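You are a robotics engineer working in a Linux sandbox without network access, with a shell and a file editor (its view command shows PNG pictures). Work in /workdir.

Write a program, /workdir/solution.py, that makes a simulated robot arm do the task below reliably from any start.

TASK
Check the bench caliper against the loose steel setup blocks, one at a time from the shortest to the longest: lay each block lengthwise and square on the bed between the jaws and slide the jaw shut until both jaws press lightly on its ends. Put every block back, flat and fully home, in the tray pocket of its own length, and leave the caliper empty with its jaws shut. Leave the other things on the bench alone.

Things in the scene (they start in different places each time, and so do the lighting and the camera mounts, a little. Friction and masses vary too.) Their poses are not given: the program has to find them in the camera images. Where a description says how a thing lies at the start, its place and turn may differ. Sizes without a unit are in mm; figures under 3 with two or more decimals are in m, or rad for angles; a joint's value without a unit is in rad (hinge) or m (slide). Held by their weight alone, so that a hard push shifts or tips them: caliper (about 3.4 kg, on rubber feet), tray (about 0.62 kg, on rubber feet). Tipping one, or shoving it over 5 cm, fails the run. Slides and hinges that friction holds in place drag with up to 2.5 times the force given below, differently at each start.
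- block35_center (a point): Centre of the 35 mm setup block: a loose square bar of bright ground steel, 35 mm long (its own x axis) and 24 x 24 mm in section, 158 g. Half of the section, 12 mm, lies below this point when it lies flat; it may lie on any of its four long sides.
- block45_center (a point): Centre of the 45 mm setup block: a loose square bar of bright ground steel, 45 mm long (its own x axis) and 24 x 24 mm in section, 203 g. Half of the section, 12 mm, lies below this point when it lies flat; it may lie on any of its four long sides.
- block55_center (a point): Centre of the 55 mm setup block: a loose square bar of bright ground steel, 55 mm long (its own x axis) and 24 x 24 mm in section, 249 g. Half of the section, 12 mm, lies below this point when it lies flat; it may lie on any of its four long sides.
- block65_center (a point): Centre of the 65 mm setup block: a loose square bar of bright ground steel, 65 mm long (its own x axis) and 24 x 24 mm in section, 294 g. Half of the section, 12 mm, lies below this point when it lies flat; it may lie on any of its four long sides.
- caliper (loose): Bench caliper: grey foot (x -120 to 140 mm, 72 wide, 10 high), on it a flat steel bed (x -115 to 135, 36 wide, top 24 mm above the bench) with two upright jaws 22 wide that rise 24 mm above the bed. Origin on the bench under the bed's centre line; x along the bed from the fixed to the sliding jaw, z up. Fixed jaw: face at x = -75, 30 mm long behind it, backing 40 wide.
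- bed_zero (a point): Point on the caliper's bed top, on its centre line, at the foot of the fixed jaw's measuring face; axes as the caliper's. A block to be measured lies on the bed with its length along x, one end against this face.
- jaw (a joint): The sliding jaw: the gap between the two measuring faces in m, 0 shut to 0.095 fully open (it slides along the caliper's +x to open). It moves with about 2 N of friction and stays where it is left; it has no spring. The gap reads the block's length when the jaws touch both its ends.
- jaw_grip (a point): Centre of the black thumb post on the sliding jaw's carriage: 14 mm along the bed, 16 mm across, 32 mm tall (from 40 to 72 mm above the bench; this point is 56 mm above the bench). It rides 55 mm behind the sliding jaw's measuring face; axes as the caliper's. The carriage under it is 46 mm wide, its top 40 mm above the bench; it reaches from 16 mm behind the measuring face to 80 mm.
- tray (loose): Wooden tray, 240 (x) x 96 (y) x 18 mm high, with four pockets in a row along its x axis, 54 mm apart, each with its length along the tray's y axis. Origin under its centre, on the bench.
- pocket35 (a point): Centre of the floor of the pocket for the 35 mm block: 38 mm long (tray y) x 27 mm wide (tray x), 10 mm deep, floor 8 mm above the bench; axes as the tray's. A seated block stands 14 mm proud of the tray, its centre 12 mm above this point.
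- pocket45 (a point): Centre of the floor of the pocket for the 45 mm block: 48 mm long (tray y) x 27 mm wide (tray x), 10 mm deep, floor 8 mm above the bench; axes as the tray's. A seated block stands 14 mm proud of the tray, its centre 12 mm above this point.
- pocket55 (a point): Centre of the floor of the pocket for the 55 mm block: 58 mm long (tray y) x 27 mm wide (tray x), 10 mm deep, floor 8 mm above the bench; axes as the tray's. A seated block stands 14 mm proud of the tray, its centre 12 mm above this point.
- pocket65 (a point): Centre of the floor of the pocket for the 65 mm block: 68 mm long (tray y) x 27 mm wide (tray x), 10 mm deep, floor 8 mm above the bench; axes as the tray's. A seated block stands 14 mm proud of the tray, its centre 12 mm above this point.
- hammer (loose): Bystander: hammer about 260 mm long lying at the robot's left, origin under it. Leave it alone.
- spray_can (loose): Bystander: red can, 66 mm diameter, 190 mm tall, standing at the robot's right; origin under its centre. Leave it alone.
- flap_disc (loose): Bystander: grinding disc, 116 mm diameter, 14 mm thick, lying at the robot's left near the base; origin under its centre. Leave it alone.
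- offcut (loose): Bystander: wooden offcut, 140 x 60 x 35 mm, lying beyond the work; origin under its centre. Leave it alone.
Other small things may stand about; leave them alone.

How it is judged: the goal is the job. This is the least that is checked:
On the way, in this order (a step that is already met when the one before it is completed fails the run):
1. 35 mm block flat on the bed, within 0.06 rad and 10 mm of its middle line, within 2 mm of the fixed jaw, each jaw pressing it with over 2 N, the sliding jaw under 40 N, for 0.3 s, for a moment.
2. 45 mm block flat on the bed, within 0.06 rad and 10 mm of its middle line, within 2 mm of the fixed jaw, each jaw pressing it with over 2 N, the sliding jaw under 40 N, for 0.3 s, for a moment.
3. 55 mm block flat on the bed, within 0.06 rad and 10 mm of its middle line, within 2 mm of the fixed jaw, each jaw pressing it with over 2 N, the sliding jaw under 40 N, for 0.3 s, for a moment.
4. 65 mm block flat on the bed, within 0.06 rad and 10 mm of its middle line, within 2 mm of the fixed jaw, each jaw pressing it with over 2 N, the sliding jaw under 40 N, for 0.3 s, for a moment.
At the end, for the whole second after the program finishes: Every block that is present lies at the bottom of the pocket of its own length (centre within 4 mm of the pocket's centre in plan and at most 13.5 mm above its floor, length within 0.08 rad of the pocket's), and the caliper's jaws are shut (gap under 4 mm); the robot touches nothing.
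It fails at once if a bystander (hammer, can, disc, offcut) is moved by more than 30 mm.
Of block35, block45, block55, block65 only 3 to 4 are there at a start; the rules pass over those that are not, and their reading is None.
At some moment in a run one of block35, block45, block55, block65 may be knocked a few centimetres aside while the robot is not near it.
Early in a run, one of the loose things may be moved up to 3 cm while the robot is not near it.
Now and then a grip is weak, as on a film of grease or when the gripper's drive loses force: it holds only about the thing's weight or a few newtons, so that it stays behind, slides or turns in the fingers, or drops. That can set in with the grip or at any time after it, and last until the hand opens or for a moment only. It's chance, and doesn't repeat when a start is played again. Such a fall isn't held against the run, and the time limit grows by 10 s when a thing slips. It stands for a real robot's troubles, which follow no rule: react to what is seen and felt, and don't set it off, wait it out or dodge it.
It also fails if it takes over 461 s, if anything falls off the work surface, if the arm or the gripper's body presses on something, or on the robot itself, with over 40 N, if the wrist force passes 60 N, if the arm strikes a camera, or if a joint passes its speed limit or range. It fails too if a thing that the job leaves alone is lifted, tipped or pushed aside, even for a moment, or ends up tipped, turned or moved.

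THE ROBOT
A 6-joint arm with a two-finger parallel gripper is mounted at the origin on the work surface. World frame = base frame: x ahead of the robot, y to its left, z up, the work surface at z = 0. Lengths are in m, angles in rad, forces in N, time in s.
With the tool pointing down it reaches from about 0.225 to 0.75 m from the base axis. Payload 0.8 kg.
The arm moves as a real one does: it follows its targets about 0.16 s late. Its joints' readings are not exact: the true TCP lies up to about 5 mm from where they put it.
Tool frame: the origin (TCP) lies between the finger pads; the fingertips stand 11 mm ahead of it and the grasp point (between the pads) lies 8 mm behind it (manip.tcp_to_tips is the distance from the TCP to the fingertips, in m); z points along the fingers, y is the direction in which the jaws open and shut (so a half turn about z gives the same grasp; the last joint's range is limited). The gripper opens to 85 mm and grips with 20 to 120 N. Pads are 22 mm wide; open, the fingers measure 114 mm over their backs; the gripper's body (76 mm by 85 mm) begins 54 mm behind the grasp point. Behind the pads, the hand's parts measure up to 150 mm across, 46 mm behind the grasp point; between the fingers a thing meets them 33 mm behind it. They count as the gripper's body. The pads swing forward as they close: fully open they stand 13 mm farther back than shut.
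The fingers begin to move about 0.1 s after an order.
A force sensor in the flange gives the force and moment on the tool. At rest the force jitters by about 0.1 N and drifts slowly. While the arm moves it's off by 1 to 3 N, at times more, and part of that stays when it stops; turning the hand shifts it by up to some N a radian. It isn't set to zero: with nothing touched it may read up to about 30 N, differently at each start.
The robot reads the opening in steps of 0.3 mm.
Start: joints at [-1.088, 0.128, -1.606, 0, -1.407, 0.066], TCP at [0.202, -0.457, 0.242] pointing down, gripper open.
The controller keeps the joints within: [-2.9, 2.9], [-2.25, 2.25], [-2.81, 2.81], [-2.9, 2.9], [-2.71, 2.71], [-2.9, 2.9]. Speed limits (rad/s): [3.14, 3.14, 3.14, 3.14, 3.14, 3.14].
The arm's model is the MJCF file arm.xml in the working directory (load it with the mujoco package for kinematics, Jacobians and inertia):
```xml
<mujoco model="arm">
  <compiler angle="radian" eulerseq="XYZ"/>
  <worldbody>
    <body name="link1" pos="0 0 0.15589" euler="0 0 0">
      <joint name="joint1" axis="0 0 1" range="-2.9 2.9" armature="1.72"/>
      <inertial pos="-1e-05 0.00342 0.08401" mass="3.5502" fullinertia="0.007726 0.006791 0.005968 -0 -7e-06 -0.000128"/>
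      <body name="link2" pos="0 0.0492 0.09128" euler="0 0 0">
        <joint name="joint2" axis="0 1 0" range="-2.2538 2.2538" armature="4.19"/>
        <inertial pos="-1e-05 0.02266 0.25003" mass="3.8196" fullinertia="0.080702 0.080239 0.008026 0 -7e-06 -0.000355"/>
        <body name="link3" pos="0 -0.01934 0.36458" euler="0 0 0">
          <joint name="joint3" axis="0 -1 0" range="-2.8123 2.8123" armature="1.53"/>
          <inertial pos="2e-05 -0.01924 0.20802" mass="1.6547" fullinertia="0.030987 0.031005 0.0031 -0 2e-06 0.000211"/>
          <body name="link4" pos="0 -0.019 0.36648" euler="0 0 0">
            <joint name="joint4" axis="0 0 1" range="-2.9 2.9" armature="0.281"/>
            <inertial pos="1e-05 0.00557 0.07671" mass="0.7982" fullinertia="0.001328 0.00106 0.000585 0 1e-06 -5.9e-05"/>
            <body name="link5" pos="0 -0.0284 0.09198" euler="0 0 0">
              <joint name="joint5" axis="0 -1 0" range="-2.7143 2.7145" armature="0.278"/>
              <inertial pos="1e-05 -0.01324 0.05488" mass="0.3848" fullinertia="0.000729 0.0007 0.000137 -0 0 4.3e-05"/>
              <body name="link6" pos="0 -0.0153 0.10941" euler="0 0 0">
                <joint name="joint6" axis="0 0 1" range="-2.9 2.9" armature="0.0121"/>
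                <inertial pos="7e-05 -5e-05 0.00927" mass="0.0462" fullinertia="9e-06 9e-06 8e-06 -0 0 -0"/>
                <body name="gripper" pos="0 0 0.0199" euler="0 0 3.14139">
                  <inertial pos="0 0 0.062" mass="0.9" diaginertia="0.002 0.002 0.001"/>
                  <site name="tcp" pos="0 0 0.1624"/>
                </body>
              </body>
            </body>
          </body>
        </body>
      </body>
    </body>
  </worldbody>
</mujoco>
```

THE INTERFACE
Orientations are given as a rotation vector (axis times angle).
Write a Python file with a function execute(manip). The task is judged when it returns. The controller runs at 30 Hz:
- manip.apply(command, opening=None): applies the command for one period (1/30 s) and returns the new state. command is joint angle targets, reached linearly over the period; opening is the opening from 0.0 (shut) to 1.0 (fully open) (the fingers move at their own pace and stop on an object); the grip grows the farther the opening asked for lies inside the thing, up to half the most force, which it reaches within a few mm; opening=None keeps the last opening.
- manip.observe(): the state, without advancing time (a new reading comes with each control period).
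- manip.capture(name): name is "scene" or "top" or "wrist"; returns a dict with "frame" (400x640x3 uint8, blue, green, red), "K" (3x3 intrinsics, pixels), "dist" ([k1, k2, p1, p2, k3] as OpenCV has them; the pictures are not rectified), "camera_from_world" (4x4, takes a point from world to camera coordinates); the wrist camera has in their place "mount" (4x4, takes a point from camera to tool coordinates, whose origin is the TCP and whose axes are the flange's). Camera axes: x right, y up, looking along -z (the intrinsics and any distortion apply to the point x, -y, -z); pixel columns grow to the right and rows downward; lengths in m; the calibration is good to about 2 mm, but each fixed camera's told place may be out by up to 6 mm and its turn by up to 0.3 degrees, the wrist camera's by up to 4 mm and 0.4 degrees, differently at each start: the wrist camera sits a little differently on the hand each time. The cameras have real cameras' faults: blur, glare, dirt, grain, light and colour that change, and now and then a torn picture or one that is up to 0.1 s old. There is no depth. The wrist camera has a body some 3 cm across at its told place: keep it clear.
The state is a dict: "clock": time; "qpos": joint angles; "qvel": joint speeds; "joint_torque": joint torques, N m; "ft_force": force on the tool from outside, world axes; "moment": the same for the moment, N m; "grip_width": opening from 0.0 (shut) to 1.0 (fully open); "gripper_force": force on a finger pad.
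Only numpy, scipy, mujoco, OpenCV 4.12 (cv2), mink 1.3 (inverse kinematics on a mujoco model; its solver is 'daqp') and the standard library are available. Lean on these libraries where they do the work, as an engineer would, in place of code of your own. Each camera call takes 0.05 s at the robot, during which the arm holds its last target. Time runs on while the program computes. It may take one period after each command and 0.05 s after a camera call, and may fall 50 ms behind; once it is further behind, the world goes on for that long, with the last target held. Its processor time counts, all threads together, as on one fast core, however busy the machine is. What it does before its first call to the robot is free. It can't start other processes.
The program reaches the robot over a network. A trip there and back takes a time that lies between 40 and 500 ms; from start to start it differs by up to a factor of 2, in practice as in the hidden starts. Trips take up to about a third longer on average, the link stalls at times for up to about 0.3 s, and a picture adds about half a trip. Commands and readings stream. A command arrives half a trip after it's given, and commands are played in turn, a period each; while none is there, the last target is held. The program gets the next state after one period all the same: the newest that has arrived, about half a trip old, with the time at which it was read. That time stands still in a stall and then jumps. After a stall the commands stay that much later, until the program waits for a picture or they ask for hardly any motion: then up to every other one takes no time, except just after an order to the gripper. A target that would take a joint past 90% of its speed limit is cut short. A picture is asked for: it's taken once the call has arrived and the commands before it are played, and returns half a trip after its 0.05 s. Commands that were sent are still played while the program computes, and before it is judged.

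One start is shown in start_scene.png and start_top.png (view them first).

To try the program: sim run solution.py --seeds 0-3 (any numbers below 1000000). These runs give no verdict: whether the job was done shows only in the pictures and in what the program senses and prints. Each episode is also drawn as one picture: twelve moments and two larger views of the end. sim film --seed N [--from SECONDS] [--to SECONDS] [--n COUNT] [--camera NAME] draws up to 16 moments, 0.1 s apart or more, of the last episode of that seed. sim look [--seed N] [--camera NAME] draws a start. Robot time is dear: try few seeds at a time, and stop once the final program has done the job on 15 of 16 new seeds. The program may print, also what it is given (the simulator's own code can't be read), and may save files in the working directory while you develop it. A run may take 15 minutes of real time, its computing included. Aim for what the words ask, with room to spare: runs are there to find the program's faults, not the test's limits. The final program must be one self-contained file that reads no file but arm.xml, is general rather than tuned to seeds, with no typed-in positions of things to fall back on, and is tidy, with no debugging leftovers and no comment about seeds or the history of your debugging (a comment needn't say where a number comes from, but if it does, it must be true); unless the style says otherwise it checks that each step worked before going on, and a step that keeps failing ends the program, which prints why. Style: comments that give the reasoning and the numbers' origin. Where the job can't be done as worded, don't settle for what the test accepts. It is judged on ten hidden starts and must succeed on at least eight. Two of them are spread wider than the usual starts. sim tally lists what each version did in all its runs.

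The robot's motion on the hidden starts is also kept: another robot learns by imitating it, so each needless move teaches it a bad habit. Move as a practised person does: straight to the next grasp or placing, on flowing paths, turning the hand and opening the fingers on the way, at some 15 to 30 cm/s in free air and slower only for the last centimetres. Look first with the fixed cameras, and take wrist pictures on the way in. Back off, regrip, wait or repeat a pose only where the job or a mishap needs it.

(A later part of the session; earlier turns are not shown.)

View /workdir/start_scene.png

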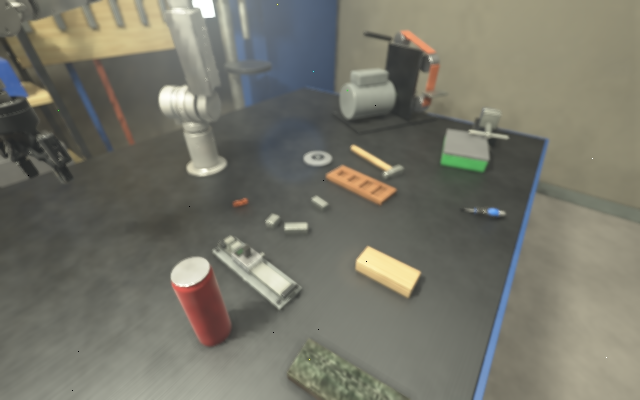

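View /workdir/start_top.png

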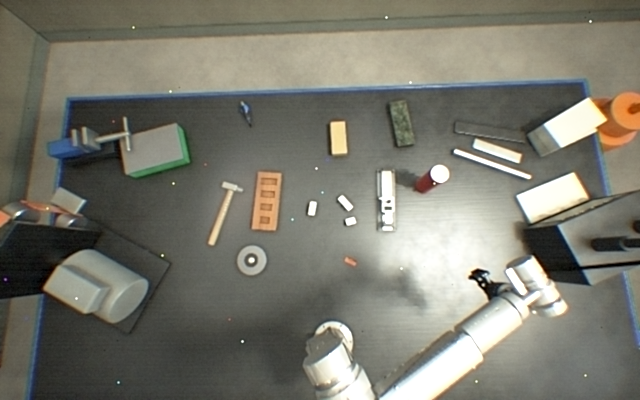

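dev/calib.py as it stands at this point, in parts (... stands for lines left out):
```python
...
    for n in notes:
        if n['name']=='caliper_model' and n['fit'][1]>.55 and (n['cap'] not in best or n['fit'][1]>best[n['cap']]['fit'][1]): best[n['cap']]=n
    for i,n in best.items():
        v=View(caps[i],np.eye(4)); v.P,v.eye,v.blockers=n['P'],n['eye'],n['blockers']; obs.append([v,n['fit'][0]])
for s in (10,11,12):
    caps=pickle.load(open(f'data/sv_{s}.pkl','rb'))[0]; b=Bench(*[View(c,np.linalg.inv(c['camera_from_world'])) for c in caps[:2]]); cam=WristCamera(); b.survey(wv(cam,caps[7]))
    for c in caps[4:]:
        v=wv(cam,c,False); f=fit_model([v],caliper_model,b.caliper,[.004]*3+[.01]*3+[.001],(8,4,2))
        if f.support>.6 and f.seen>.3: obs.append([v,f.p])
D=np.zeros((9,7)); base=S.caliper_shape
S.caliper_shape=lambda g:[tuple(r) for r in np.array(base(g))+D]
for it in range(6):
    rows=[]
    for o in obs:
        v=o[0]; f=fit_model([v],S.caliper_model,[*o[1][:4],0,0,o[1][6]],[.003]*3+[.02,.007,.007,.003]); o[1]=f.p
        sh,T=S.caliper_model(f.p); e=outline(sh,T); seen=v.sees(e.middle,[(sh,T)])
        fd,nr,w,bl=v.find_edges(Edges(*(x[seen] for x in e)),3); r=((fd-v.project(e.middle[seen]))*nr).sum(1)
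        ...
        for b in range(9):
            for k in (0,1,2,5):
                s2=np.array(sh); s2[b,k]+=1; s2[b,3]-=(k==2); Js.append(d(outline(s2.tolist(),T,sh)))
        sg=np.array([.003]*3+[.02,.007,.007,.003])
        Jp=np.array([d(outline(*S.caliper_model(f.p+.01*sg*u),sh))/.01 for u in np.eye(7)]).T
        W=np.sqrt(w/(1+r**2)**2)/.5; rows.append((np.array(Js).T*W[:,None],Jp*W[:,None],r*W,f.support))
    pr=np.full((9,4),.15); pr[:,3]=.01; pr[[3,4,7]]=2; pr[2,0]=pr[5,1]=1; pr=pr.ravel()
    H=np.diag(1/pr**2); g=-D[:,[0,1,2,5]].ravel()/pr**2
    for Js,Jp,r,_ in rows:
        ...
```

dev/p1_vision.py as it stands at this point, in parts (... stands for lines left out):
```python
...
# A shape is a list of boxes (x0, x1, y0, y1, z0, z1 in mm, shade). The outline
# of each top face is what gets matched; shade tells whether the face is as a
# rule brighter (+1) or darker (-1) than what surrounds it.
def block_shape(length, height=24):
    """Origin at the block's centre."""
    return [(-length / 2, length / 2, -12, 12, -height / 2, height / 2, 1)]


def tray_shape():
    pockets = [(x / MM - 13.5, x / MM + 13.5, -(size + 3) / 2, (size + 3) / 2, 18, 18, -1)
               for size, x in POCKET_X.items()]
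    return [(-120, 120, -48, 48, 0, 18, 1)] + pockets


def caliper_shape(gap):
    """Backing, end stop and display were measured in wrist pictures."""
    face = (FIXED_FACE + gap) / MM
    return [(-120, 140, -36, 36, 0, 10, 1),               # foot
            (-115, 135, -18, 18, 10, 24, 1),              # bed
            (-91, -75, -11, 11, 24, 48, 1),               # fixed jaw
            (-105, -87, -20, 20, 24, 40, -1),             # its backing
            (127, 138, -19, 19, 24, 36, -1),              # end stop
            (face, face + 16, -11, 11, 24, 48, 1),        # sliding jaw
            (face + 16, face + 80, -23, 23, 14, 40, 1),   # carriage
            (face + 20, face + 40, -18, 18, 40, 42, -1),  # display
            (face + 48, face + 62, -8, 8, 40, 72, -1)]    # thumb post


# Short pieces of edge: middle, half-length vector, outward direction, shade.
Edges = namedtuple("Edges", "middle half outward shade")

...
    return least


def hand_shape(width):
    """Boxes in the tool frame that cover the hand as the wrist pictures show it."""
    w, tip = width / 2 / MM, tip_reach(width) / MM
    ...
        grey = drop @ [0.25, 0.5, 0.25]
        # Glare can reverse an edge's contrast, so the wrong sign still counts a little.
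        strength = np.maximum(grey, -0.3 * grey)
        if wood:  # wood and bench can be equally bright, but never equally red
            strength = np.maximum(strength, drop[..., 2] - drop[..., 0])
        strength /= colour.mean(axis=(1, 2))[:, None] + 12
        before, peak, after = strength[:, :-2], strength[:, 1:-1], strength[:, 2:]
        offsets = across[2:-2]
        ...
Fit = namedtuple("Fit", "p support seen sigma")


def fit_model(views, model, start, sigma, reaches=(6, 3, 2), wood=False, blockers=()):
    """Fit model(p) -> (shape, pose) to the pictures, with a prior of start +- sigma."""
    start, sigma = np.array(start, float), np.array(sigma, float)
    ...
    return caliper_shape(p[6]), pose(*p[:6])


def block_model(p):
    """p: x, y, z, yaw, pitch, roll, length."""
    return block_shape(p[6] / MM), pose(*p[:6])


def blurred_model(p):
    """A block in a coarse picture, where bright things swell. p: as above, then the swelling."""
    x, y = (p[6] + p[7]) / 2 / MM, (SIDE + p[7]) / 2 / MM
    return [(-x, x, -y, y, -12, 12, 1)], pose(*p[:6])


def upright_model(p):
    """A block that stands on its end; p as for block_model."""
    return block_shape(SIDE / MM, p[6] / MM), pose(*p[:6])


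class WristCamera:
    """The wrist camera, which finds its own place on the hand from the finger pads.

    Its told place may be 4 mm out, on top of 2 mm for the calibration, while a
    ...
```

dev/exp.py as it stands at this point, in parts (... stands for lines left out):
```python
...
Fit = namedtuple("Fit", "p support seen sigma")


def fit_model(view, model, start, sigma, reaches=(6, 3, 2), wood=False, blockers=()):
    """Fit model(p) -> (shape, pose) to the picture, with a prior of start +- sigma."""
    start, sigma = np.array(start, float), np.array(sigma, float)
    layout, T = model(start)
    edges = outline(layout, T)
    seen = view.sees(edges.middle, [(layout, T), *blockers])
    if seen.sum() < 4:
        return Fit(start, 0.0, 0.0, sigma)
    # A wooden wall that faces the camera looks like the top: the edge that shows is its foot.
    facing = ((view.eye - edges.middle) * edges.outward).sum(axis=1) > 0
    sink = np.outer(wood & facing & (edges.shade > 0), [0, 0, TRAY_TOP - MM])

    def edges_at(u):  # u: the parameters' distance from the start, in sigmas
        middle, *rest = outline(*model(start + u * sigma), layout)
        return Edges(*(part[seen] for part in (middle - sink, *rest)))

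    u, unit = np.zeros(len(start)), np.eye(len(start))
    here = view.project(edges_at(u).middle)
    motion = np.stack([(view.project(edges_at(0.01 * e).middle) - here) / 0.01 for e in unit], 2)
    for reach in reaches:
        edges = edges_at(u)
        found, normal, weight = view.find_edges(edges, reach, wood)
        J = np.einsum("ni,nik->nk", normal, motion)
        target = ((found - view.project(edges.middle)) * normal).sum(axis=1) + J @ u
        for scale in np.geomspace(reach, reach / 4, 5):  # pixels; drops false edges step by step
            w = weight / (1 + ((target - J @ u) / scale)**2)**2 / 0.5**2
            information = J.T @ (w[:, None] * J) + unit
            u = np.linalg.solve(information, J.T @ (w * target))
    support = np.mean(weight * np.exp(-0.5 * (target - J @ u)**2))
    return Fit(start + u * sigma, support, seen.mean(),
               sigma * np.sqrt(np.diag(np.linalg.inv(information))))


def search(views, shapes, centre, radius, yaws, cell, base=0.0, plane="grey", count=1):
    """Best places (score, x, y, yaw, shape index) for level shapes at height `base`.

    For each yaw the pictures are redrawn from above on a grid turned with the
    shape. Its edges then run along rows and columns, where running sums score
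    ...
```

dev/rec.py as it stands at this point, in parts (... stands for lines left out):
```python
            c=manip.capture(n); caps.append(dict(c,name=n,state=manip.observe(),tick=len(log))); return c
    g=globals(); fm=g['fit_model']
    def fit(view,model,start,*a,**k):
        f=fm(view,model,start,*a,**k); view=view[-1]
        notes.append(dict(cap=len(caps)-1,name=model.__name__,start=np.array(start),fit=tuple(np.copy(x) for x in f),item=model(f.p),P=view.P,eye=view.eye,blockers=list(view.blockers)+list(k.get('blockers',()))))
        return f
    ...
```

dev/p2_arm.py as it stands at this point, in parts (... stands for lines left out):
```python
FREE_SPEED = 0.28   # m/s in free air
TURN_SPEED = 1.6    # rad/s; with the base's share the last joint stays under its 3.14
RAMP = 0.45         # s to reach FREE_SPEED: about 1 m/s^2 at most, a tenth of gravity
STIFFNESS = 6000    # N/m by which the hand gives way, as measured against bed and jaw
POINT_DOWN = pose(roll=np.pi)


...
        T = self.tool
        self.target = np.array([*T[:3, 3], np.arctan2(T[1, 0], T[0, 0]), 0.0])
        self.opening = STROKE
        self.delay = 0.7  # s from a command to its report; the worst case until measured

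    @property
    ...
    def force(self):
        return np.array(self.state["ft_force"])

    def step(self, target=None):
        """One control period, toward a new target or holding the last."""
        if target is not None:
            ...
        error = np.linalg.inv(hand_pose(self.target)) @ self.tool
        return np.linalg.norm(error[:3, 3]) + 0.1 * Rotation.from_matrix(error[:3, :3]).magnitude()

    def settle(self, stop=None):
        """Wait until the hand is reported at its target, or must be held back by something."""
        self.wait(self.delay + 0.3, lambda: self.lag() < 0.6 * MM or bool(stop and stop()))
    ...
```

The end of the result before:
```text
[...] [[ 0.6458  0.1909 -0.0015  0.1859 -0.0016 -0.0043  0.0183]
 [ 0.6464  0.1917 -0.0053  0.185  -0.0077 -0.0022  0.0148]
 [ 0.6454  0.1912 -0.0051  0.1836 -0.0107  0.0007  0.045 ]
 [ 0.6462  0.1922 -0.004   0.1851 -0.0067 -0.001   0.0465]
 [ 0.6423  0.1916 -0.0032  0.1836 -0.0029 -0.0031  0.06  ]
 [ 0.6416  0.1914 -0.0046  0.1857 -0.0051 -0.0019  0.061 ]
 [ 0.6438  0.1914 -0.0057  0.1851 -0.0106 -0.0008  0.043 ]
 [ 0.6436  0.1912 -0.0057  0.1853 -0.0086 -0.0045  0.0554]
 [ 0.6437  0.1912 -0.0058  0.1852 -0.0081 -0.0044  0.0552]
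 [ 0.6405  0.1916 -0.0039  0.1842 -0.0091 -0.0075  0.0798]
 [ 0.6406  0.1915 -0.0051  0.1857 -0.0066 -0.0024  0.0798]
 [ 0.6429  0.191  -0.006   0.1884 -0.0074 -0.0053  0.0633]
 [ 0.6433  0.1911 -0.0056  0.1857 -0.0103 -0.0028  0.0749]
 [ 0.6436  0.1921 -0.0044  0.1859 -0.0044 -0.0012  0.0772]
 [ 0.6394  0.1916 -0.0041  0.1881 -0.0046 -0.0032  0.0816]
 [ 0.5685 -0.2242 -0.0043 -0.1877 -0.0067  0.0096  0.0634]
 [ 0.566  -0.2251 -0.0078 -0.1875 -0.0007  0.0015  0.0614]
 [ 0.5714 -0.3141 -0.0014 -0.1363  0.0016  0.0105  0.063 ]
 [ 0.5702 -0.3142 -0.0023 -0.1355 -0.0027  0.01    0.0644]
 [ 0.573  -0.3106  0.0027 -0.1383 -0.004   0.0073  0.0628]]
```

```bash
cd /workdir; python - <<'E'
s=open('dev/calib.py').read()
s=s.replace("obs.append([v,n['fit'][0]])","obs.append([v,n['fit'][0],TRUE.get((seed,i))])").replace("obs.append([v,f.p])","obs.append([v,f.p,None])")
s=s.replace("obs=[]\n","obs=[]\nTRUE={('1',k):g for k,g in {2:18.6,3:18.6,4:47.5,6:47.5,8:57.3,23:57.3,29:45,30:57.1,31:57.1,32:76.5,36:76.5,40:65,41:77.5,43:77.5}.items()}\n",1)
s=s.replace("[*o[1][:4],0,0,o[1][6]],[.003]*3+[.02,.007,.007,.003])","[*o[1][:4],0,0,o[2]*MM if o[2] else o[1][6]],[.003]*3+[.02,.007,.007,.0001 if o[2] else .003])").replace("sg=np.array([.003]*3+[.02,.007,.007,.003])","sg=np.array([.003]*3+[.02,.007,.007,.0001 if o[2] else .003])")
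s=s.replace("pr=np.full((9,4),.15)","pr=np.full((9,4),.4)").replace("range(6)","range(10)")
open('dev/calib.py','w').write(s)
E
python dev/calib.py 1 0
```

```text
0.7454635492634458
0.8135048670643328
0.8325513850940269
0.8366536493434906
0.8384218995596892
0.8384837328172723
0.8388720195135464
0.8387406433097487
0.8391948725652152
0.8386264989873683
[[-119.8  140.5  -35.9   35.9    0.    10.     1. ]
 [-115.   135.   -18.2   18.2   10.    24.     1. ]
 [ -91.1  -75.3  -11.    11.    24.    48.     1. ]
 [-104.8  -85.3  -19.2   19.2   24.    39.3   -1. ]
 [ 126.6  137.7  -19.    19.    24.    34.6   -1. ]
 [  -0.3   15.3  -10.8   10.8   24.    48.     1. ]
 [  16.7   79.1  -22.1   22.1   14.    40.     1. ]
 [  20.6   41.1  -18.4   18.4   40.    41.8   -1. ]
 [  48.2   62.    -7.8    7.8   40.    72.    -1. ]]
[[ 0.6457  0.1904 -0.0002  0.1866 -0.001   0.0004  0.0186]
 [ 0.6445  0.191  -0.0019  0.1851 -0.0045 -0.0018  0.0186]
 [ 0.6446  0.1908 -0.0023  0.1841 -0.0067  0.001   0.0475]
 [ 0.6454  0.1918 -0.0021  0.1847 -0.0102 -0.0002  0.0475]
 [ 0.6452  0.192  -0.0018  0.1827 -0.0094 -0.001   0.0573]
 [ 0.6454  0.1919 -0.0026  0.1849 -0.0088 -0.0002  0.0573]
 [ 0.6432  0.1911 -0.0037  0.1846 -0.0112  0.0003  0.045 ]
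 [ 0.643   0.1909 -0.0035  0.1853 -0.0069 -0.0036  0.0571]
 [ 0.6431  0.1909 -0.0034  0.1856 -0.0069 -0.004   0.0571]
 [ 0.643   0.1918 -0.0018  0.1873  0.0027 -0.0059  0.0765]
 [ 0.6441  0.1919 -0.003   0.1847 -0.0121 -0.0016  0.0765]
 [ 0.6424  0.1908 -0.0038  0.1874 -0.0063 -0.0034  0.065 ]
 [ 0.6426  0.1904 -0.0021  0.1882 -0.0037 -0.003   0.0775]
 [ 0.6435  0.1918 -0.0024  0.1853 -0.0097 -0.0008  0.0775]
 [ 0.6406  0.1916 -0.0029  0.1867 -0.0118 -0.0015  0.0806]
 [ 0.5686 -0.224  -0.0033 -0.1887 -0.0035  0.0067  0.0633]
 [ 0.5654 -0.2251 -0.0057 -0.1872  0.0005  0.0029  0.0629]
 [ 0.5711 -0.3133  0.0013 -0.1361  0.0012  0.0089  0.063 ]
 [ 0.5704 -0.3136 -0.0005 -0.136  -0.0026  0.0075  0.0638]
 [ 0.573  -0.3092  0.0042 -0.1386 -0.0024  0.0039  0.0621]]
```

```bash
cd /workdir/dev; python - <<'E'
from ed import F
f=F('p1_vision.py')
f.between('def block_shape','def tray_shape','''def block_shape(length, height=24, swell=0):
    """Origin at the block's centre; `swell` is added to both sides of the top face."""
    x, y = (length + swell) / 2, (24 + swell) / 2
    return [(-x, x, -y, y, -height / 2, height / 2, 1)]


''')
f.between('def caliper_shape','# Short pieces','''def caliper_shape(gap):
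    """Backing, end stop, display and the bevelled outlines were measured in wrist pictures."""
    face = (FIXED_FACE + gap) / MM
    return [(-120, 140, -36, 36, 0, 10, 1),                       # foot
            (-115, 135, -18, 18, 10, 24, 1),                      # bed
            (-91, -75.3, -11, 11, 24, 48, 1),                     # fixed jaw
            (-105, -85.3, -19.2, 19.2, 24, 39.3, -1),             # its backing
            (126.6, 137.7, -19, 19, 24, 34.6, -1),                # end stop
            (face - 0.3, face + 15.3, -11, 11, 24, 48, 1),        # sliding jaw
            (face + 16.7, face + 79.1, -22.1, 22.1, 14, 40, 1),   # carriage
            (face + 20.6, face + 41.1, -18.4, 18.4, 40, 42, -1),  # display
            (face + 48.2, face + 62, -7.8, 7.8, 40, 72, -1)]      # thumb post


''')
f.rep('''        if wood:  # wood and bench can be equally bright, but never equally red
            strength = np.maximum(strength, drop[..., 2] - drop[..., 0])
''','''        # Wood can be as bright as the bench or as steel, but is always redder.
        strength = np.maximum(strength, (drop[..., 2] - drop[..., 0]) * (1 if wood else -0.7))
''')
f.between('def fit_model','def search','''def fit_model(view, model, start, sigma, reaches=(6, 3, 2), wood=False, blockers=()):
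    """Fit model(p) -> (shape, pose) to the picture, with a prior of start +- sigma."""
    start, sigma = np.array(start, float), np.array(sigma, float)
    layout, T = model(start)
    edges = outline(layout, T)
    seen = view.sees(edges.middle, [(layout, T), *blockers])
    if seen.sum() < 4:
        return Fit(start, 0.0, 0.0, sigma)
    # A wooden wall that faces the camera looks like the top: the edge that shows is its foot.
    facing = ((view.eye - edges.middle) * edges.outward).sum(axis=1) > 0
    sink = np.outer(wood & facing & (edges.shade > 0), [0, 0, TRAY_TOP - MM])

    def edges_at(u):  # u: the parameters' distance from the start, in sigmas
        middle, *rest = outline(*model(start + u * sigma), layout)
        return Edges(*(part[seen] for part in (middle - sink, *rest)))

    u, unit = np.zeros(len(start)), np.eye(len(start))
    nudged = np.array([edges_at(0.01 * e).middle for e in unit])
    motion = (view.project(nudged) - view.project(edges_at(u).middle)) / 0.01
    for reach in reaches:
        edges = edges_at(u)
        found, normal, weight, blind = view.find_edges(edges, reach, wood)
        J = np.einsum("ni,kni->nk", normal, motion)
        target = ((found - view.project(edges.middle)) * normal).sum(axis=1) + J @ u
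        for scale in np.geomspace(reach, reach / 3, 5):  # pixels; drops false edges step by step
            w = weight / (1 + ((target - J @ u) / scale)**2)**2 / 0.5**2
            information = J.T @ (w[:, None] * J) + unit
            u = np.linalg.solve(information, J.T @ (w * target))
    # An edge may be a pixel off, or from close up by the 0.8 mm that bevels make.
    tolerance = max(1.0, 0.8 * MM * view.K[0, 0] / (view.eye[2] - T[2, 3]))
    agreement = (weight * np.exp(-0.5 * ((target - J @ u) / tolerance)**2))[~blind]
    return Fit(start + u * sigma, agreement.sum() / max(len(agreement), 4),
               len(agreement) / len(seen), sigma * np.sqrt(np.diag(np.linalg.inv(information))))


''')
f.between('def block_model','class WristCamera','''def block_model(p):
    """p: x, y, z, yaw, pitch, roll, length, swell.

    Bevels make the top look up to 1.5 mm smaller, blur makes it look larger: `swell`.
    """
    return block_shape(p[6] / MM, swell=p[7] / MM), pose(*p[:6])


def upright_model(p):
    """A block that stands on its end; p as for block_model."""
    return block_shape(SIDE / MM, p[6] / MM, p[7] / MM), pose(*p[:6])


def level_block(x, y, z, yaw, size):
    return np.array([x, y, z, yaw, 0, 0, size * MM, 0])


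''')
f.rep('''def hand_shape''','''def surface_height(points, things, level):
    """Height of the topmost surface under each point; flat boxes are the tray's pockets."""
    heights = np.full(len(points), level)
    for shape, T in things:
        x, y, _ = transform(np.linalg.inv(T), points).T / MM
        top = np.zeros(len(points))
        for x0, x1, y0, y1, z0, z1, _ in shape:
            inside = (x0 < x) & (x < x1) & (y0 < y) & (y < y1)
            top[inside] = POCKET_FLOOR if z0 == z1 else np.maximum(top[inside], z1 * MM)
        heights = np.where(top > 0, np.maximum(heights, T[2, 3] + top), heights)
    return heights


def hand_shape''')
f=F('rec.py'); f.rep("; view=view[-1]","")

f=F('p2_arm.py')
f.rep("STIFFNESS = 6000    # N/m by which the hand gives way, as measured against bed and jaw\n","")
f.rep("        self.delay = 0.7 ","        self.stiffness = 4500  # N/m sideways; refined with every push\n        self.delay = 0.7 ")
f.rep('''    def step(self''','''    @property
    def firm(self):
        """A sound grip reads 60 N; when the drive fails, about 4."""
        return self.state["gripper_force"] > 20

    @property
    def empty(self):
        """With a thing between them the fingers stop about 2 mm short of their order."""
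        return self.width < self.opening + 0.8 * MM

    def step(self''')
f.between("    def settle",None,'''    def pause(self, seconds):
        """Queue this much standing still, without waiting for any report."""
        for _ in range(round(seconds / PERIOD)):
            self.step()

    def grip(self, size):
        """Close on a thing of this size and tell whether it is held firmly."""
        self.opening = size - 0.004  # a few mm inside gives the full force
        self.wait(self.delay + 0.8, lambda: self.empty or (self.firm and self.width < size))
        return self.firm and not self.empty and self.width < size + 0.002

    def release(self, opening):
        """Open the fingers; they start after 0.1 s and need as long again to come clear."""
        self.opening = opening
        self.pause(0.2)

    def land(self, goal, speed, slow):
        """Go over and down to a landing expected at `goal`; returns its height above that.

        The arm gives way by only 1 mm per 8 N, and news of a contact comes late.
        So the last `slow` metres are covered at 3.5 mm per delay, and past the
        goal the hand goes on in steps of 1.5 mm. None if nothing is met in 7 mm.
        """
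        zero = self.force[2]

        def landed():  # the sensor's own error stays below 3 N
            return self.force[2] - zero > 3.5

        up = np.array([0, 0, 1.0, 0, 0])
        height = self.target[2] - goal[2]
        self.move((goal + height * up, FREE_SPEED), (goal + min(slow, height) * up, speed),
                  (goal - 1.2 * MM * up, min(0.010, 0.0035 / self.delay)),
                  stop=lambda: self.force[2] - zero > 7)
        while not self.wait(self.delay + 0.1, landed):
            if self.target[2] < goal[2] - 0.007 or self.empty:
                return None
            self.move((self.target - 1.5 * MM * up, speed))
        contact = self.tool[2, 3]
        if contact - self.target[2] > 2 * MM:  # met early: take back what was ordered too far
            self.move((self.target + (contact - self.target[2] - MM) * up, speed))
        return contact - goal[2]

    def push(self, goal, direction, speed, zero, force):
        """Slide a thing up to a stop expected at `goal`, and press with `force` beyond its drag.

        Taking the drag from the slide itself cancels both the unknown friction
        and the sensor's offset. `zero` is the reading in free air. Returns a
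        function that gives the present pressure, or None if no stop is met
        within 5 mm of the goal.
        """
        def past():
            return (self.tool[:3, 3] - goal[:3]) @ direction

        def pressure():
            felt = (zero - self.force) @ direction
            if start + MM < past() < -MM and np.abs(self.state["qvel"]).max() > 0.01:
                drags.append(felt)
            return felt - (min(np.median(drags), 8.0) if len(drags) > 2 else MOST_DRAG)

        ahead, drags = np.r_[direction, 0, 0], []
        start = (self.target - goal) @ ahead
        self.move((goal + max(start, -MM) * ahead, speed),
                  (goal + (MOST_DRAG - 1 + force) / self.stiffness * ahead, 0.008),
                  stop=lambda: pressure() > force + 2)
        # Aim 1 N higher than needed, and top up by what the missing force calls for.
        while not self.wait(self.delay + 0.15, lambda: pressure() > force):
            if past() > 0.005 or not self.firm:
                return None
            more = min((force + 1 - pressure()) / self.stiffness, 0.002)
            self.move((self.target + (more + MM * (pressure() < 1)) * ahead, speed))
        print("press", past(), (self.target-goal)@ahead, np.round(drags,1)[::2], pressure())
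        return pressure if abs(past()) < 0.005 else None
''')
f.rep("POINT_DOWN =","MOST_DRAG = 5.5     # N: 2.5 times the jaw's 2 N, and a block pushed along the bed\nSTIFFNESS = 4000    # N/m by which the hand gives way sideways, as measured on the jaw\nPOINT_DOWN =")
f.rep("        self.stiffness = 4500  # N/m sideways; refined with every push\n","")
f.t=f.t.replace("self.stiffness","STIFFNESS"); f.save()

f=F('p3_bench.py')
f.t=f.t.replace("fit_model([view],","fit_model(view,").replace("fit_model([top],","fit_model(top,").replace("blurred_model","block_model")
f.rep("return np.r_[centre, self.tray[3] + np.pi / 2, 0, 0, size * MM]","return level_block(*centre, self.tray[3] + np.pi / 2, size)")
f.rep("np.array([x, y, self.level + SIDE / 2, yaw, 0, 0, size * MM])","level_block(x, y, self.level + SIDE / 2, yaw, size)")
f.rep("[x, y, z, yaw, 0, 0, SIZES[i] * MM, 0]","level_block(x, y, z, yaw, SIZES[i])")
f.rep("        self.doubtful = set()  # blocks that the first pictures did not prove\n","        self.doubtful = set()  # blocks that the first pictures did not prove\n        self.refuted = []      # places where the fingers found no block\n")
f.between("    def is_steel","    def propose_blocks",'''    def is_steel(self, view, p, height=SIDE):
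        """Steel is as grey as the bench, which fills the less red part of any picture."""
        points = transform(pose(*p[:6]), [[x, 0, height / 2] for x in (-0.007, 0, 0.007)])
        grey = np.percentile(view.planes["wood"][:240:8, ::8], 35)
        return abs(np.median(view.redness(points)) - grey) < 0.3

''')
f.between("    def tray_from_above","    def see_tray",'''    def empty_pockets(self, top):
        """Pockets in which the top camera sees the tray's own wood in place of steel."""
        _, x, y, yaw, _ = search([top], [tray_shape()[:1]], self.tray[:2], 0.02,
                                 [self.tray[3]], 0.002, -TRAY_TOP / 4, "wood")[0]

        def redness(points):
            return np.median(top.redness(transform(pose(x, y, 0, yaw), points)))
        wood = redness([(px, side * 0.036, TRAY_TOP) for px in (-0.1, -0.054, 0) for side in (-1, 1)])
        grey = redness([(px, side * 0.07, 0) for px in (-0.1, 0, 0.1) for side in (-1, 1)])
        shares = {size: (redness([(px, py, POCKET_FLOOR + SIDE) for py in (-0.006, 0, 0.006)])
                         - grey) / max(wood - grey, 0.2) for size, px in POCKET_X.items()}
        print("pockets", wood, grey, np.array(list(shares.values())))
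        return {size for size, share in shares.items() if share > 0.7}

''')
f.between("    def fit_block","    def see_offcut",'''    def fit_block(self, view, start, model=block_model, tilt=FIXED, rise=0.001):
        """Fit a block; a wrong length or colour, or a place left open, voids the fit."""
        sigma = [0.003, 0.003, rise, 0.1, tilt, tilt, 0.003, 0.0007]
        if model is upright_model or tilt > FIXED:
            sigma[6] = FIXED
        fit = fit_model(view, model, start, sigma)
        right = (abs(fit.p[6] - start[6]) < 0.003 and fit.sigma[:2].max() < 0.0025
                 and self.is_steel(view, fit.p, SIDE if model is block_model else start[6]))
        return fit._replace(p=np.r_[fit.p[:6], start[6], 0], support=fit.support * right)

    def see_block(self, view, size, radius):
        """Update a block that lies flat at its known height within `radius` of its place."""
        p = self.blocks[size]
        starts = [p[:4]] + [(x, y, p[2], yaw) for _, x, y, yaw, _ in
                            search([view], [block_shape(size)], p[:2], radius, HALF_TURN, 0.0015,
                                   p[2], count=3 if radius > SIDE else 1)]
        fits = [self.fit_block(view, level_block(*start, size)) for start in starts]
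        fits = [f for f in fits if merit(f) > 0.55 and abs(self.afloat(f.p, size)) < 0.005]
        if fits:
            self.blocks[size] = max(fits, key=merit).p
            self.doubtful.discard(size)
        return bool(fits)

    def afloat(self, p, size, model=block_model):
        """How far a block would hang above whatever is under it; a real one doesn't."""
        ((_, x1, _, y1, z0, _, _),), T = model(p)
        underside = transform(T, MM * np.array([(x, y, z0) for x in np.linspace(3 - x1, x1 - 3, 7)
                                                for y in (3 - y1, 0, y1 - 3)]))
        return np.min(underside[:, 2] - surface_height(underside, self.obstacles(size), self.level))

''')
f.between("    def find_fallen",None,'''    def find_fallen(self, view, size, near, radius):
        """Look for a block that may lie on anything, lean on it or stand on end."""
        others = [footprint(*self.block(s)) for s in self.blocks if s != size]
        found = []
        for model, half, rests in ((block_model, SIDE / 2, (0, 8, 18, 24, 35, 41, 48)),
                                   (upright_model, size * MM / 2, (0, 8, 18, 24))):
            for rest in rests:  # mm: bench, pocket, tray, bed, offcut, carriage, jaws
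                z = self.level + rest * MM + half
                shape = model(level_block(0, 0, 0, 0, size))[0]
                for _, x, y, yaw, _ in search([view], [shape], near, radius, HALF_TURN,
                                              max(0.002, radius / 70), z, count=3, avoid=others):
                    start = level_block(x, y, z, yaw, size)
                    # A small square, or a model free to tilt, matches by chance more easily.
                    fits = [(self.fit_block(view, start, model), 0.1 * (model is upright_model))]
                    if model is block_model and rest % 3 != 1:
                        fits.append((self.fit_leaning(view, start, size), 0.15))
                    found += [(merit(fit) - handicap, fit.p, model) for fit, handicap in fits
                              if merit(fit) > 0.68 and abs(self.afloat(fit.p, size, model)) < 0.004
                              and all(np.linalg.norm(fit.p[:3] - r) > 0.005 for r in self.refuted)]
        if found:
            _, self.blocks[size], model = max(found, key=lambda f: f[0])
            print("fallen", _, self.blocks[size], model.__name__)
            self.upright -= {size}
            if model is upright_model:
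                self.upright.add(size)
        return bool(found)

    def fit_leaning(self, view, start, size):
        """One picture gives a tilted block's distance poorly: slide it back until it rests."""
        p = self.fit_block(view, start, tilt=0.3, rise=0.005).p
        for _ in range(3):
            ray = (view.eye - p[:3]) / (view.eye[2] - p[2])
            p[:3] -= ray * np.clip(self.afloat(p, size), -0.004, 0.004)
        return self.fit_block(view, p, tilt=0.1)
''')
f.rep(" and rest % 3 != 1:",":")

f=F('p4_job.py')
f.between("TOUCH =","ATTEMPTS",'''PRESS = 3.7          # N beyond the drag: over the 2 asked for, yet the caliper slid at 14 in all
''')
f.rep("DOWN = np.array([0.0, 0.0, -1.0])\n","")
f.between("    def look(self)","    def look_until",'''    def look(self):
        """Wrist picture with the hand at rest."""
        arm, empty = self.arm, self.held is None
        arm.pause(0.3)  # the arm follows 0.16 s late, and a picture may be 0.1 s old
        shot = self.manip.capture("wrist")
        arm.state = self.manip.observe()
        # If the link has stalled, the report that goes with the picture is still to come.
        arm.wait(0.5, lambda: arm.lag() < 0.002 and not (empty and arm.width < arm.opening - MM))
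        # Close to a thing, its edges would be taken for the pads'.
        calibrate = empty and arm.target[2] > self.bench.level + HOVER - 0.01
        return self.camera.view(shot, arm.tool, arm.width if empty else SIDE, calibrate)

''')
f.between("    def travel","    def hand_yaw",'''    def travel(self, goal, stop=None):
        """Rise clear and swing over to `goal` in one curve."""
        arm, bench = self.arm, self.bench
        path = np.linspace(arm.target[:3], goal[:3], 20)
        path[:, 2] = bench.level
        past_post = clearance(path, bench.furniture()[:1]) < 0.04
        safe = bench.level + (CARRY if past_post else HOVER)
        legs = [(goal, FREE_SPEED)]
        if arm.target[2] < safe - 0.01 and np.abs(goal - arm.target)[[0, 1, 3]].max() > 0.005:
            lift = raised(arm.target, safe)
            if self.astride and self.held is not None:  # don't scrape along the fixed jaw
                lift[:3] += 0.008 * pose(yaw=bench.caliper[3])[:3, 0]
            legs.insert(0, (lift, FREE_SPEED))
        self.astride = False
        return arm.move(*legs, stop=stop)

    def carry(self, size, goal):
        """Travel with a block, and stop as soon as the grip is felt to fail."""
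        arm = self.arm
        while not self.travel(goal, stop=lambda: not self.still_holding(size) or not arm.firm):
            arm.wait(arm.delay, lambda: not self.still_holding(size))  # reports catch up
            if not arm.firm:
                self.set_aside(size)
                raise Mishap("the grip went weak, so the block was put down")

    def still_holding(self, size):
        """Also keeps track of the carried block, to know where to look should it fall."""
        if not self.arm.empty:
            self.bench.blocks[size][:2] = self.arm.tool[:2, 3]
        return not self.arm.empty

''')
f.between("    def hover_over","    def approach",'''    def hover_over(self, size):
        target = self.plan_grasp(size).target
        near_post = clearance([target[:3]], self.bench.furniture()[:1]) < 0.03
        height = max(self.bench.level + (CARRY if near_post else HOVER), target[2] + 0.05)
        self.travel(np.r_[target[:2], height, target[3], 0])

    def find_again(self, size):
        """Find a block after a mishap: from right above its last known place, then wider."""
        arm, bench = self.arm, self.bench
        near = bench.blocks[size][:2].copy()
        yaw = self.caliper_yaw if near[1] < self.right_edge + 0.072 > 0 > arm.target[3] else arm.target[3]
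        # The fingers hide what is behind them, so the wider looks are taken from farther back.
        for back, aside, height, radius in ((0, 0, CARRY, 0.08), (0.05, 0.03, 0.21, 0.16),
                                            (0.08, -0.03, SURVEY, 0.28)):
            spot = near - pose(yaw=yaw)[:2, :2] @ [back, aside]
            spot *= np.clip(np.hypot(*spot), 0.27, 0.76 - 0.3 * height) / np.hypot(*spot)
            self.travel(np.r_[spot, bench.level + height, yaw, 0])
            if bench.find_fallen(self.look(), size, near, radius):
                if height == CARRY and np.hypot(*(bench.blocks[size][:2] - spot)) < 0.02:
                    return
                self.hover_over(size)
                if bench.find_fallen(self.look(), size, bench.blocks[size][:2], 0.015):
                    return
            bench.blocks[size][:2] = near
            if size in bench.doubtful and len(bench.blocks) > 3 and height > CARRY:
                print(f"There is no {size} mm block after all.")
                del bench.blocks[size]
                return
        raise Mishap("the block is nowhere to be seen")

''')
f.rep("yaw = self.caliper_yaw if near[1] < self.right_edge + 0.072 > 0 > arm.target[3] else arm.target[3]","yaw = self.hand_yaw(near, bench.blocks[size][3])")
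f.rep('''        if self.astride:
            self.check_opened(size)
        if not arm.grip(grasp.width):
''','''        if self.astride:
            self.check_opened()
        if not arm.grip(grasp.width):
            if arm.empty:
                bench.refuted.append(bench.blocks[size][:3].copy())
''')
f.between("    def see_held","    # ---- putting down",'''    def see_held(self, view, size):
        """Measure the block's pose in the fingers; tells whether it has slid or turned."""
        if not self.still_holding(size):
            raise Mishap("the block slipped out of the fingers")
        hand, start = self.arm.tool @ POINT_DOWN, np.r_[self.held, 0]

        def held_model(p):
            return block_shape(size, swell=p[6] / MM), hand @ pose(*p[:6])
        fit = fit_model(view, held_model, start, [0.001, 0.0004, 0.001, 0.005, 0.01, FIXED, 0.0007])
        if fit.support < 0.65:
            loose = max((fit_model(view, held_model, start + [0, 0, -sag, 0, pitch, 0, 0],
                                   [0.003, 0.0004, 0.003, 0.005, 0.15, FIXED, 0.0005], (8, 4, 2))
                         for sag in (0, 0.006, 0.012) for pitch in (0, -0.3, 0.3, -0.7, 0.7)),
                        key=merit)
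            fit = loose if loose.support > fit.support + 0.15 else fit
        change = fit.p - start
        print("held", fit.p, change[:3], round(fit.support, 2))
        if fit.support > 0.45:
            self.held = fit.p[:6]
        view.blockers.append((block_shape(size, 26, swell=2), hand @ pose(*self.held)))
        return fit.support < 0.45 or np.abs(change[:3]).max() > 0.003 or abs(change[4]) > 0.05

''')
f.between("    def lower(","    def lay_on_bed",'''    def lower(self, size, goal, slow):
        """Set the carried block down at `goal`; returns how much too high it landed."""
        high = self.arm.land(goal, NEAR_SPEED, slow)
        if not self.still_holding(size):
            raise Mishap("the block slipped out of the fingers")
        if high is None:
            raise Mishap("no landing was felt")
        print("land", round(high * 1000, 1), round(self.arm.delay, 2))
        return high

    def let_go(self, size):
        """Open the fingers; a block still in them is now where the hand has it."""
        arm = self.arm
        if self.held is not None and not arm.empty:
            centre = transform(arm.tool @ POINT_DOWN, self.held[:3])
            self.bench.blocks[size] = level_block(*centre, arm.target[3], size)
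            self.bench.upright.discard(size)
        self.held = None
        arm.opening = max(OPEN, arm.width + 0.012 if arm.firm else arm.opening)

    def set_aside(self, size):
        """Put a badly held block down on the nearest free spot, to take it afresh from there."""
        arm, bench = self.arm, self.bench

        def appeal(spot):
            room = clearance([spot[:3]], bench.obstacles(size))
            return min(room, size * MM / 2 + 0.012) - 0.02 * np.hypot(*(spot[:2] - arm.target[:2]))
        spot = max(self.clear_spots, key=appeal)
        yaw, pitch = arm.target[3], -arm.target[4]
        centre = [*spot[:2], bench.level + SIDE / 2]
        goal = np.r_[centre - transform(pose(yaw=yaw, pitch=pitch), self.held[:3]), yaw, pitch]
        if arm.empty or not self.travel(raised(goal, bench.level + CARRY),
                                        stop=lambda: not self.still_holding(size)):
            raise Mishap("the block slipped out of the fingers")
        arm.wait(arm.delay)  # for a force reading at rest
        self.lower(size, goal, 0.008 + size * MM / 2 * max(abs(np.sin(self.held[4])), 0.3))
        self.let_go(size)

''')
f.rep("        self.travel(raised(goal(), bench.caliper[2] + CARRY))\n        slow","        self.carry(size, raised(goal(), bench.caliper[2] + CARRY))\n        slow")
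f.rep("self.travel(raised(goal(), bench.tray[2] + HOVER))","self.carry(size, raised(goal(), bench.tray[2] + HOVER))")
f.rep("self.lower(goal(), 0.003 + slow)","self.lower(size, goal(), 0.003 + slow)")
f.rep("self.lower(goal(), 0.013 + slow)","self.lower(size, goal(), 0.012 + slow)")
f.rep("Slow from 3 mm","Slow from 2 mm")
f.rep('''            print("held", self.held, slipped)\n''','')
f.between("    def see_gap","    # ---- the whole",'''    def see_gap(self):
        bench = self.bench
        lying = [bench.block(size) for size in bench.blocks if bench.on_bed(size)]
        guesses = [] if self.astride else None  # nothing gets moved while the hand is there
        self.look_until(lambda view: bench.see_caliper(view, False, lying, guesses),
                        "the caliper was not recognised")

    def open_jaw(self, gap):
        """With the post in hand, slide the jaw to `gap` and let go."""
        arm = self.arm
        # Against the drag the hand stays about 1 mm short of its order.
        arm.move((self.at_post(gap + MM), SLIDE_SPEED))
        arm.pause(0.15)  # the arm follows later than the fingers
        arm.release(OPEN)
        self.bench.caliper[6] = gap

    def check_opened(self):
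        """See that the jaw went along with the hand, whose travel gives the gap best."""
        bench, travelled = self.bench, self.bench.gap
        self.see_gap()
        excess = bench.gap - travelled
        print("gap", bench.caliper, round(excess * 1000, 1))
        if abs(excess) > 0.004:
            raise Mishap("the thumb post slipped in the fingers")
        bench.caliper[:3] += excess * pose(yaw=bench.caliper[3])[:3, 0]
        bench.caliper[6] = travelled

    def close_jaw(self, gap):
        """Slide the jaw up against a stop expected at `gap`; returns a gauge of the pressure."""
        zero = self.take_post()
        inward = -pose(*self.bench.caliper[:6])[:3, 0]
        pressure = self.arm.push(self.at_post(gap), inward, SLIDE_SPEED, zero, PRESS)
        self.bench.caliper[6] = gap
        if pressure is None:
            raise Mishap("the jaw did not stop where it should")
        return pressure

    def measure(self, size):
        """Close the jaws on the block, then open them wide enough for the next one."""
        arm, bench = self.arm, self.bench
        self.lost.add(size)
        pressure = self.close_jaw(size * MM)
        # The 0.3 s asked for are seen through; the report's delay adds to them.
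        if arm.wait(0.35, until=lambda: pressure() < PRESS - 0.8):
            raise Mishap("the pressure on the block did not hold")
        print("held at", pressure())
        self.measured.add(size)
        centre = bench.on_caliper(size * MM / 2, BED_TOP + SIDE / 2)
        bench.blocks[size] = level_block(*centre, bench.caliper[3], size)
        following = min((s for s in bench.blocks if s > size), default=size)
        self.open_jaw(following * MM + ROOM)
        self.lost.discard(size)

    def shut_caliper(self):
        arm, bench = self.arm, self.bench
        self.close_jaw(0.0)
        arm.release(OPEN)
        self.travel(raised(arm.target, bench.caliper[2] + CARRY + 0.02))
        self.see_gap()
        print("gap", self.bench.caliper)
        if bench.gap > 0.003:
            raise Mishap("the jaws are not shut")

''')
f.between("            self.travel(raised(self.arm.target, bench.caliper[2] + CARRY))\n            self.see_gap()\n            print","        else:\n            if not fresh","            self.check_opened()\n")
f.rep("            self.find_again(size)\n","            self.find_again(size)\n            self.lost.discard(size)\n")
f.rep('''                    self.shut_caliper()
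                    return
''','''                    if self.bench.gap > 0.003 or mishaps[None]:
                        self.shut_caliper()
                    gone = self.seated & self.bench.empty_pockets(self.look_from("top")) - rechecked
                    if not gone:
                        return
                    print(f"The top camera misses {sorted(gone)} mm in the tray.")
                    rechecked |= gone
                    self.seated -= gone
                    self.lost |= gone
''')
f.rep("mishaps = Counter()","mishaps, rechecked = Counter(), set()")
f.rep("                self.let_go(size)\n                self.astride","                self.let_go(size)\n                self.arm.pause(0.2)\n                self.astride")
E
cd ..; sh dev/build.sh; time dev/go.sh dev/run.py 2-3
```

```text
seed 2: ran (105.12 s, 0.97 s of it while the program computed)
  peaks (forces smoothed over 0.04 s; joint_speed as a share of its limit): {'wrist_N': 36.27, 'joint_speed': 0.38}
  printed:
    [5.0 #2] survey [ 0.6616 -0.145   0.0049  0.1362 -0.006   0.001   0.0626] [ 0.498   0.2606 -0.0005  0.1091 -0.0019 -0.002 ] [ 0.0023 -0.0012 -0.0009] set() [1.9003 1.8959 1.879  0.2115 0.1526 0.1384] [35, 45, 65]
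    [11.1 #4] held [-0.0001 -0.0002 -0.0068 -0.0003 -0.0035  0.     -0.0013] [-0.0001 -0.0002 -0.0008] 0.9
    [12.8 #4] land 4.4 0.55
    [18.0 #5] press 0.0012319229892066405 0.004312523140503312 [5.5 5.5 6.  6.  5.9 5.  5.2 5.6 5.2 5.3] 3.9595646102720945
    [18.4 #5] held at 4.094668909394294
    [21.2 #6] gap [ 0.6563 -0.146  -0.0014  0.1349 -0.0085 -0.0096  0.0602] 2.2
    [25.1 #7] held [-0.002  -0.0001 -0.0104 -0.0002  0.0005  0.     -0.0001] [-0.002  -0.0001  0.0011] 0.91
    [29.3 #7] land -1.8 0.58
    [37.1 #10] held [-0.0005 -0.0003 -0.0069 -0.0018 -0.0041  0.     -0.0014] [-0.0005 -0.0003 -0.0009] 0.83
    [38.8 #10] land 9.3 0.58
    [43.8 #10] land 7.4 0.58
    [43.8 #10] 45 mm block: the block did not get down to the bed.
    [46.0 #11] fallen 0.9874217323034671 [ 0.5011 -0.0383  0.0124  0.1245 -0.      0.      0.045   0.    ] block_model
    [50.0 #12] held [-0.0002 -0.     -0.0064 -0.001   0.0004 -0.     -0.0012] [-0.0002 -0.     -0.0004] 0.91
    [51.9 #12] land 3.3 0.57
    [56.5 #13] press 0.0007420203670679845 0.004131231170624884 [5.6 4.2 4.7 5.3 4.8 4.8] 5.147379762237286
    [56.9 #13] held at 7.562602587560621
    [59.9 #14] gap [ 0.6562 -0.1462 -0.0017  0.1326 -0.012  -0.0109  0.0799] 1.9
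    [63.8 #15] held [-0.0016  0.0001 -0.0105 -0.0003  0.0031  0.     -0.0004] [-0.0016  0.0001  0.001 ] 0.82
    [68.0 #15] land -2.0 0.58
    [75.8 #18] held [ 0.0001  0.0001 -0.0071 -0.0027 -0.0016 -0.     -0.0019] [ 0.0001  0.0001 -0.0011] 0.93
    [77.6 #18] land 3.7 0.56
    [82.2 #19] press -2.1633117007444303e-05 0.004004502686266713 [5.3 4.9 4.4 4.7 4.6 4.8 4.9] 3.7991502759225018
    [82.6 #19] held at 6.8654597967447675
    [85.3 #20] gap [ 0.6562 -0.1462 -0.0015  0.1337 -0.0093 -0.0102  0.0797] 1.7
    [89.1 #21] held [-0.0004  0.0003 -0.011  -0.0026  0.007  -0.     -0.0008] [-0.0004  0.0003  0.0005] 0.95
    [92.3 #21] land 1.6 0.58
    [101.1 #23] press 0.0005934474303259796 0.004319630393946848 [4.6 5.4 5.9 5.1 5.7 5.2 5.3 5.7 6.2 5.  5.4 5.1 5.7 5.  4.4 4.7 4.4 4.8 4.7 4.5] 3.8275891948770173
    [103.0 #24] gap [ 0.6568 -0.1467 -0.0009  0.1351 -0.0062 -0.0048  0.0015]
    [103.6 #25] pockets 0.5143214 0.12927257 [ 0.1687  0.113   1.4272 -0.0012]
    [103.6 #25] Checked and put away: [35, 45, 65] mm. The caliper is shut.
    REC 1747455
seed 3: ran (130.92 s, 1.31 s of it while the program computed)
  peaks (forces smoothed over 0.04 s; joint_speed as a share of its limit): {'wrist_N': 17.69, 'joint_speed': 0.62}
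  printed:
    [5.1 #2] survey [ 0.5528  0.3122  0.0003  0.0427 -0.0032 -0.0043  0.007 ] [ 0.485  -0.2278  0.0023 -0.1353 -0.0024 -0.0042] [-0.0004 -0.0007  0.0019] set() [1.9461 1.9431 1.8624 1.7313 0.2802 0.2235] [35, 45, 55, 65]
    [11.0 #4] gap [ 0.5516  0.3123 -0.0012  0.0396  0.0043  0.0065  0.0471] -0.9
    [18.0 #6] held [-0.0001 -0.0003 -0.0067 -0.0012 -0.0002 -0.     -0.001 ] [-0.0001 -0.0003 -0.0007] 0.91
    [19.6 #6] land 4.3 0.53
    [24.2 #7] press 0.0011090584182103982 0.0042515316279158845 [4.2 4.2 4.5 3.6 3.7 4.2 4.5] 4.240185040395465
    [24.5 #7] held at 5.354216553159709
    [27.3 #8] gap [ 0.549   0.3134 -0.0022  0.0376 -0.0118  0.0036  0.0606] 2.6
    [28.6 #8] 35 mm block: the block slipped out of the fingers.
    [30.3 #9] fallen 0.9521529095456542 [ 0.4919  0.3123  0.03    0.0279 -0.     -0.      0.035   0.    ] block_model
    [38.7 #10] held [ 0.0001 -0.0002 -0.0112 -0.0005  0.0044  0.      0.0008] [ 0.0001 -0.0002  0.0003] 0.93
    [42.7 #10] land -2.3 0.53
    [51.0 #13] held [ 0.0004 -0.0002 -0.0067 -0.0011  0.0057  0.     -0.0012] [ 0.0004 -0.0002 -0.0007] 0.94
    [52.7 #13] land 4.2 0.5
    [57.0 #14] press 0.0013375058320284306 0.004106139371243747 [3.3 2.8 2.4 3.1 3.1] 3.7556239080008034
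    [57.4 #14] held at 6.09632182631034
    [60.2 #15] gap [ 0.5491  0.3132 -0.0014  0.0367 -0.0089  0.0014  0.0707] 2.7
    [64.4 #16] held [-0.0015  0.0001 -0.0105  0.0018  0.0019  0.     -0.0004] [-0.0015  0.0001  0.001 ] 0.88
    [68.4 #16] land -2.2 0.54
    [76.4 #19] held [ 0.0012 -0.0003 -0.0073 -0.0011  0.0046 -0.     -0.0014] [ 0.0012 -0.0003 -0.0013] 0.85
    [78.1 #19] land 4.4 0.53
    [82.7 #20] press 0.0014737946164597052 0.004188258320614988 [3.2 3.5 3.5 3.6 3.4] 4.188664086514937
    [83.0 #20] held at 5.625773111982848
    [85.8 #21] gap [ 0.5495  0.313  -0.0026  0.037  -0.0054  0.0006  0.0806] 2.6
    [90.0 #22] held [-0.0014  0.0002 -0.011  -0.001   0.0001 -0.     -0.0009] [-0.0014  0.0002  0.0005] 0.92
    [93.7 #22] land -1.2 0.56
    [101.4 #25] held [-0.     -0.0003 -0.007  -0.0001  0.0012  0.     -0.0017] [-0.     -0.0003 -0.001 ] 0.88
    [103.1 #25] land 3.8 0.51
    [107.6 #26] press 0.0018419709223444919 0.004129806583047557 [3.3 2.8 2.6 2.8 3.1 2.5] 3.82851155214194
    [108.0 #26] held at 4.38036941383938
    [110.5 #27] gap [ 0.5493  0.313  -0.0019  0.0371 -0.0079  0.0024  0.0814] 3.4
    [114.8 #28] held [-0.0026 -0.0005 -0.0109 -0.0054 -0.001   0.      0.0003] [-0.0026 -0.0005  0.0006] 0.91
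    [117.8 #28] land -0.1 0.53
    [127.0 #30] press 0.0004524346365291013 0.003992560151592526 [2.8 2.6 3.2 4.2 3.4 3.9 2.6 3.  3.  2.9 2.7 3.6 3.1 3.6 2.4 2.8 2.8 2.3 2.5 2.8] 3.794951303057859
    [128.8 #31] gap [ 0.5498  0.3131 -0.0015  0.0377 -0.0014  0.0077  0.0012]
    [129.4 #32] pockets 0.4665557 0.055052735 [0.5973 0.5103 0.3889 0.3262]
    [129.4 #32] Checked and put away: [35, 45, 55, 65] mm. The caliper is shut.
    REC 3928163
seed 2 drawn, picture: /workdir/pics/film_12_2.png
seed 3 drawn, picture: /workdir/pics/film_12_3.png
2 run


real	4m11.107s
user	0m0.070s
sys	0m0.047s
```

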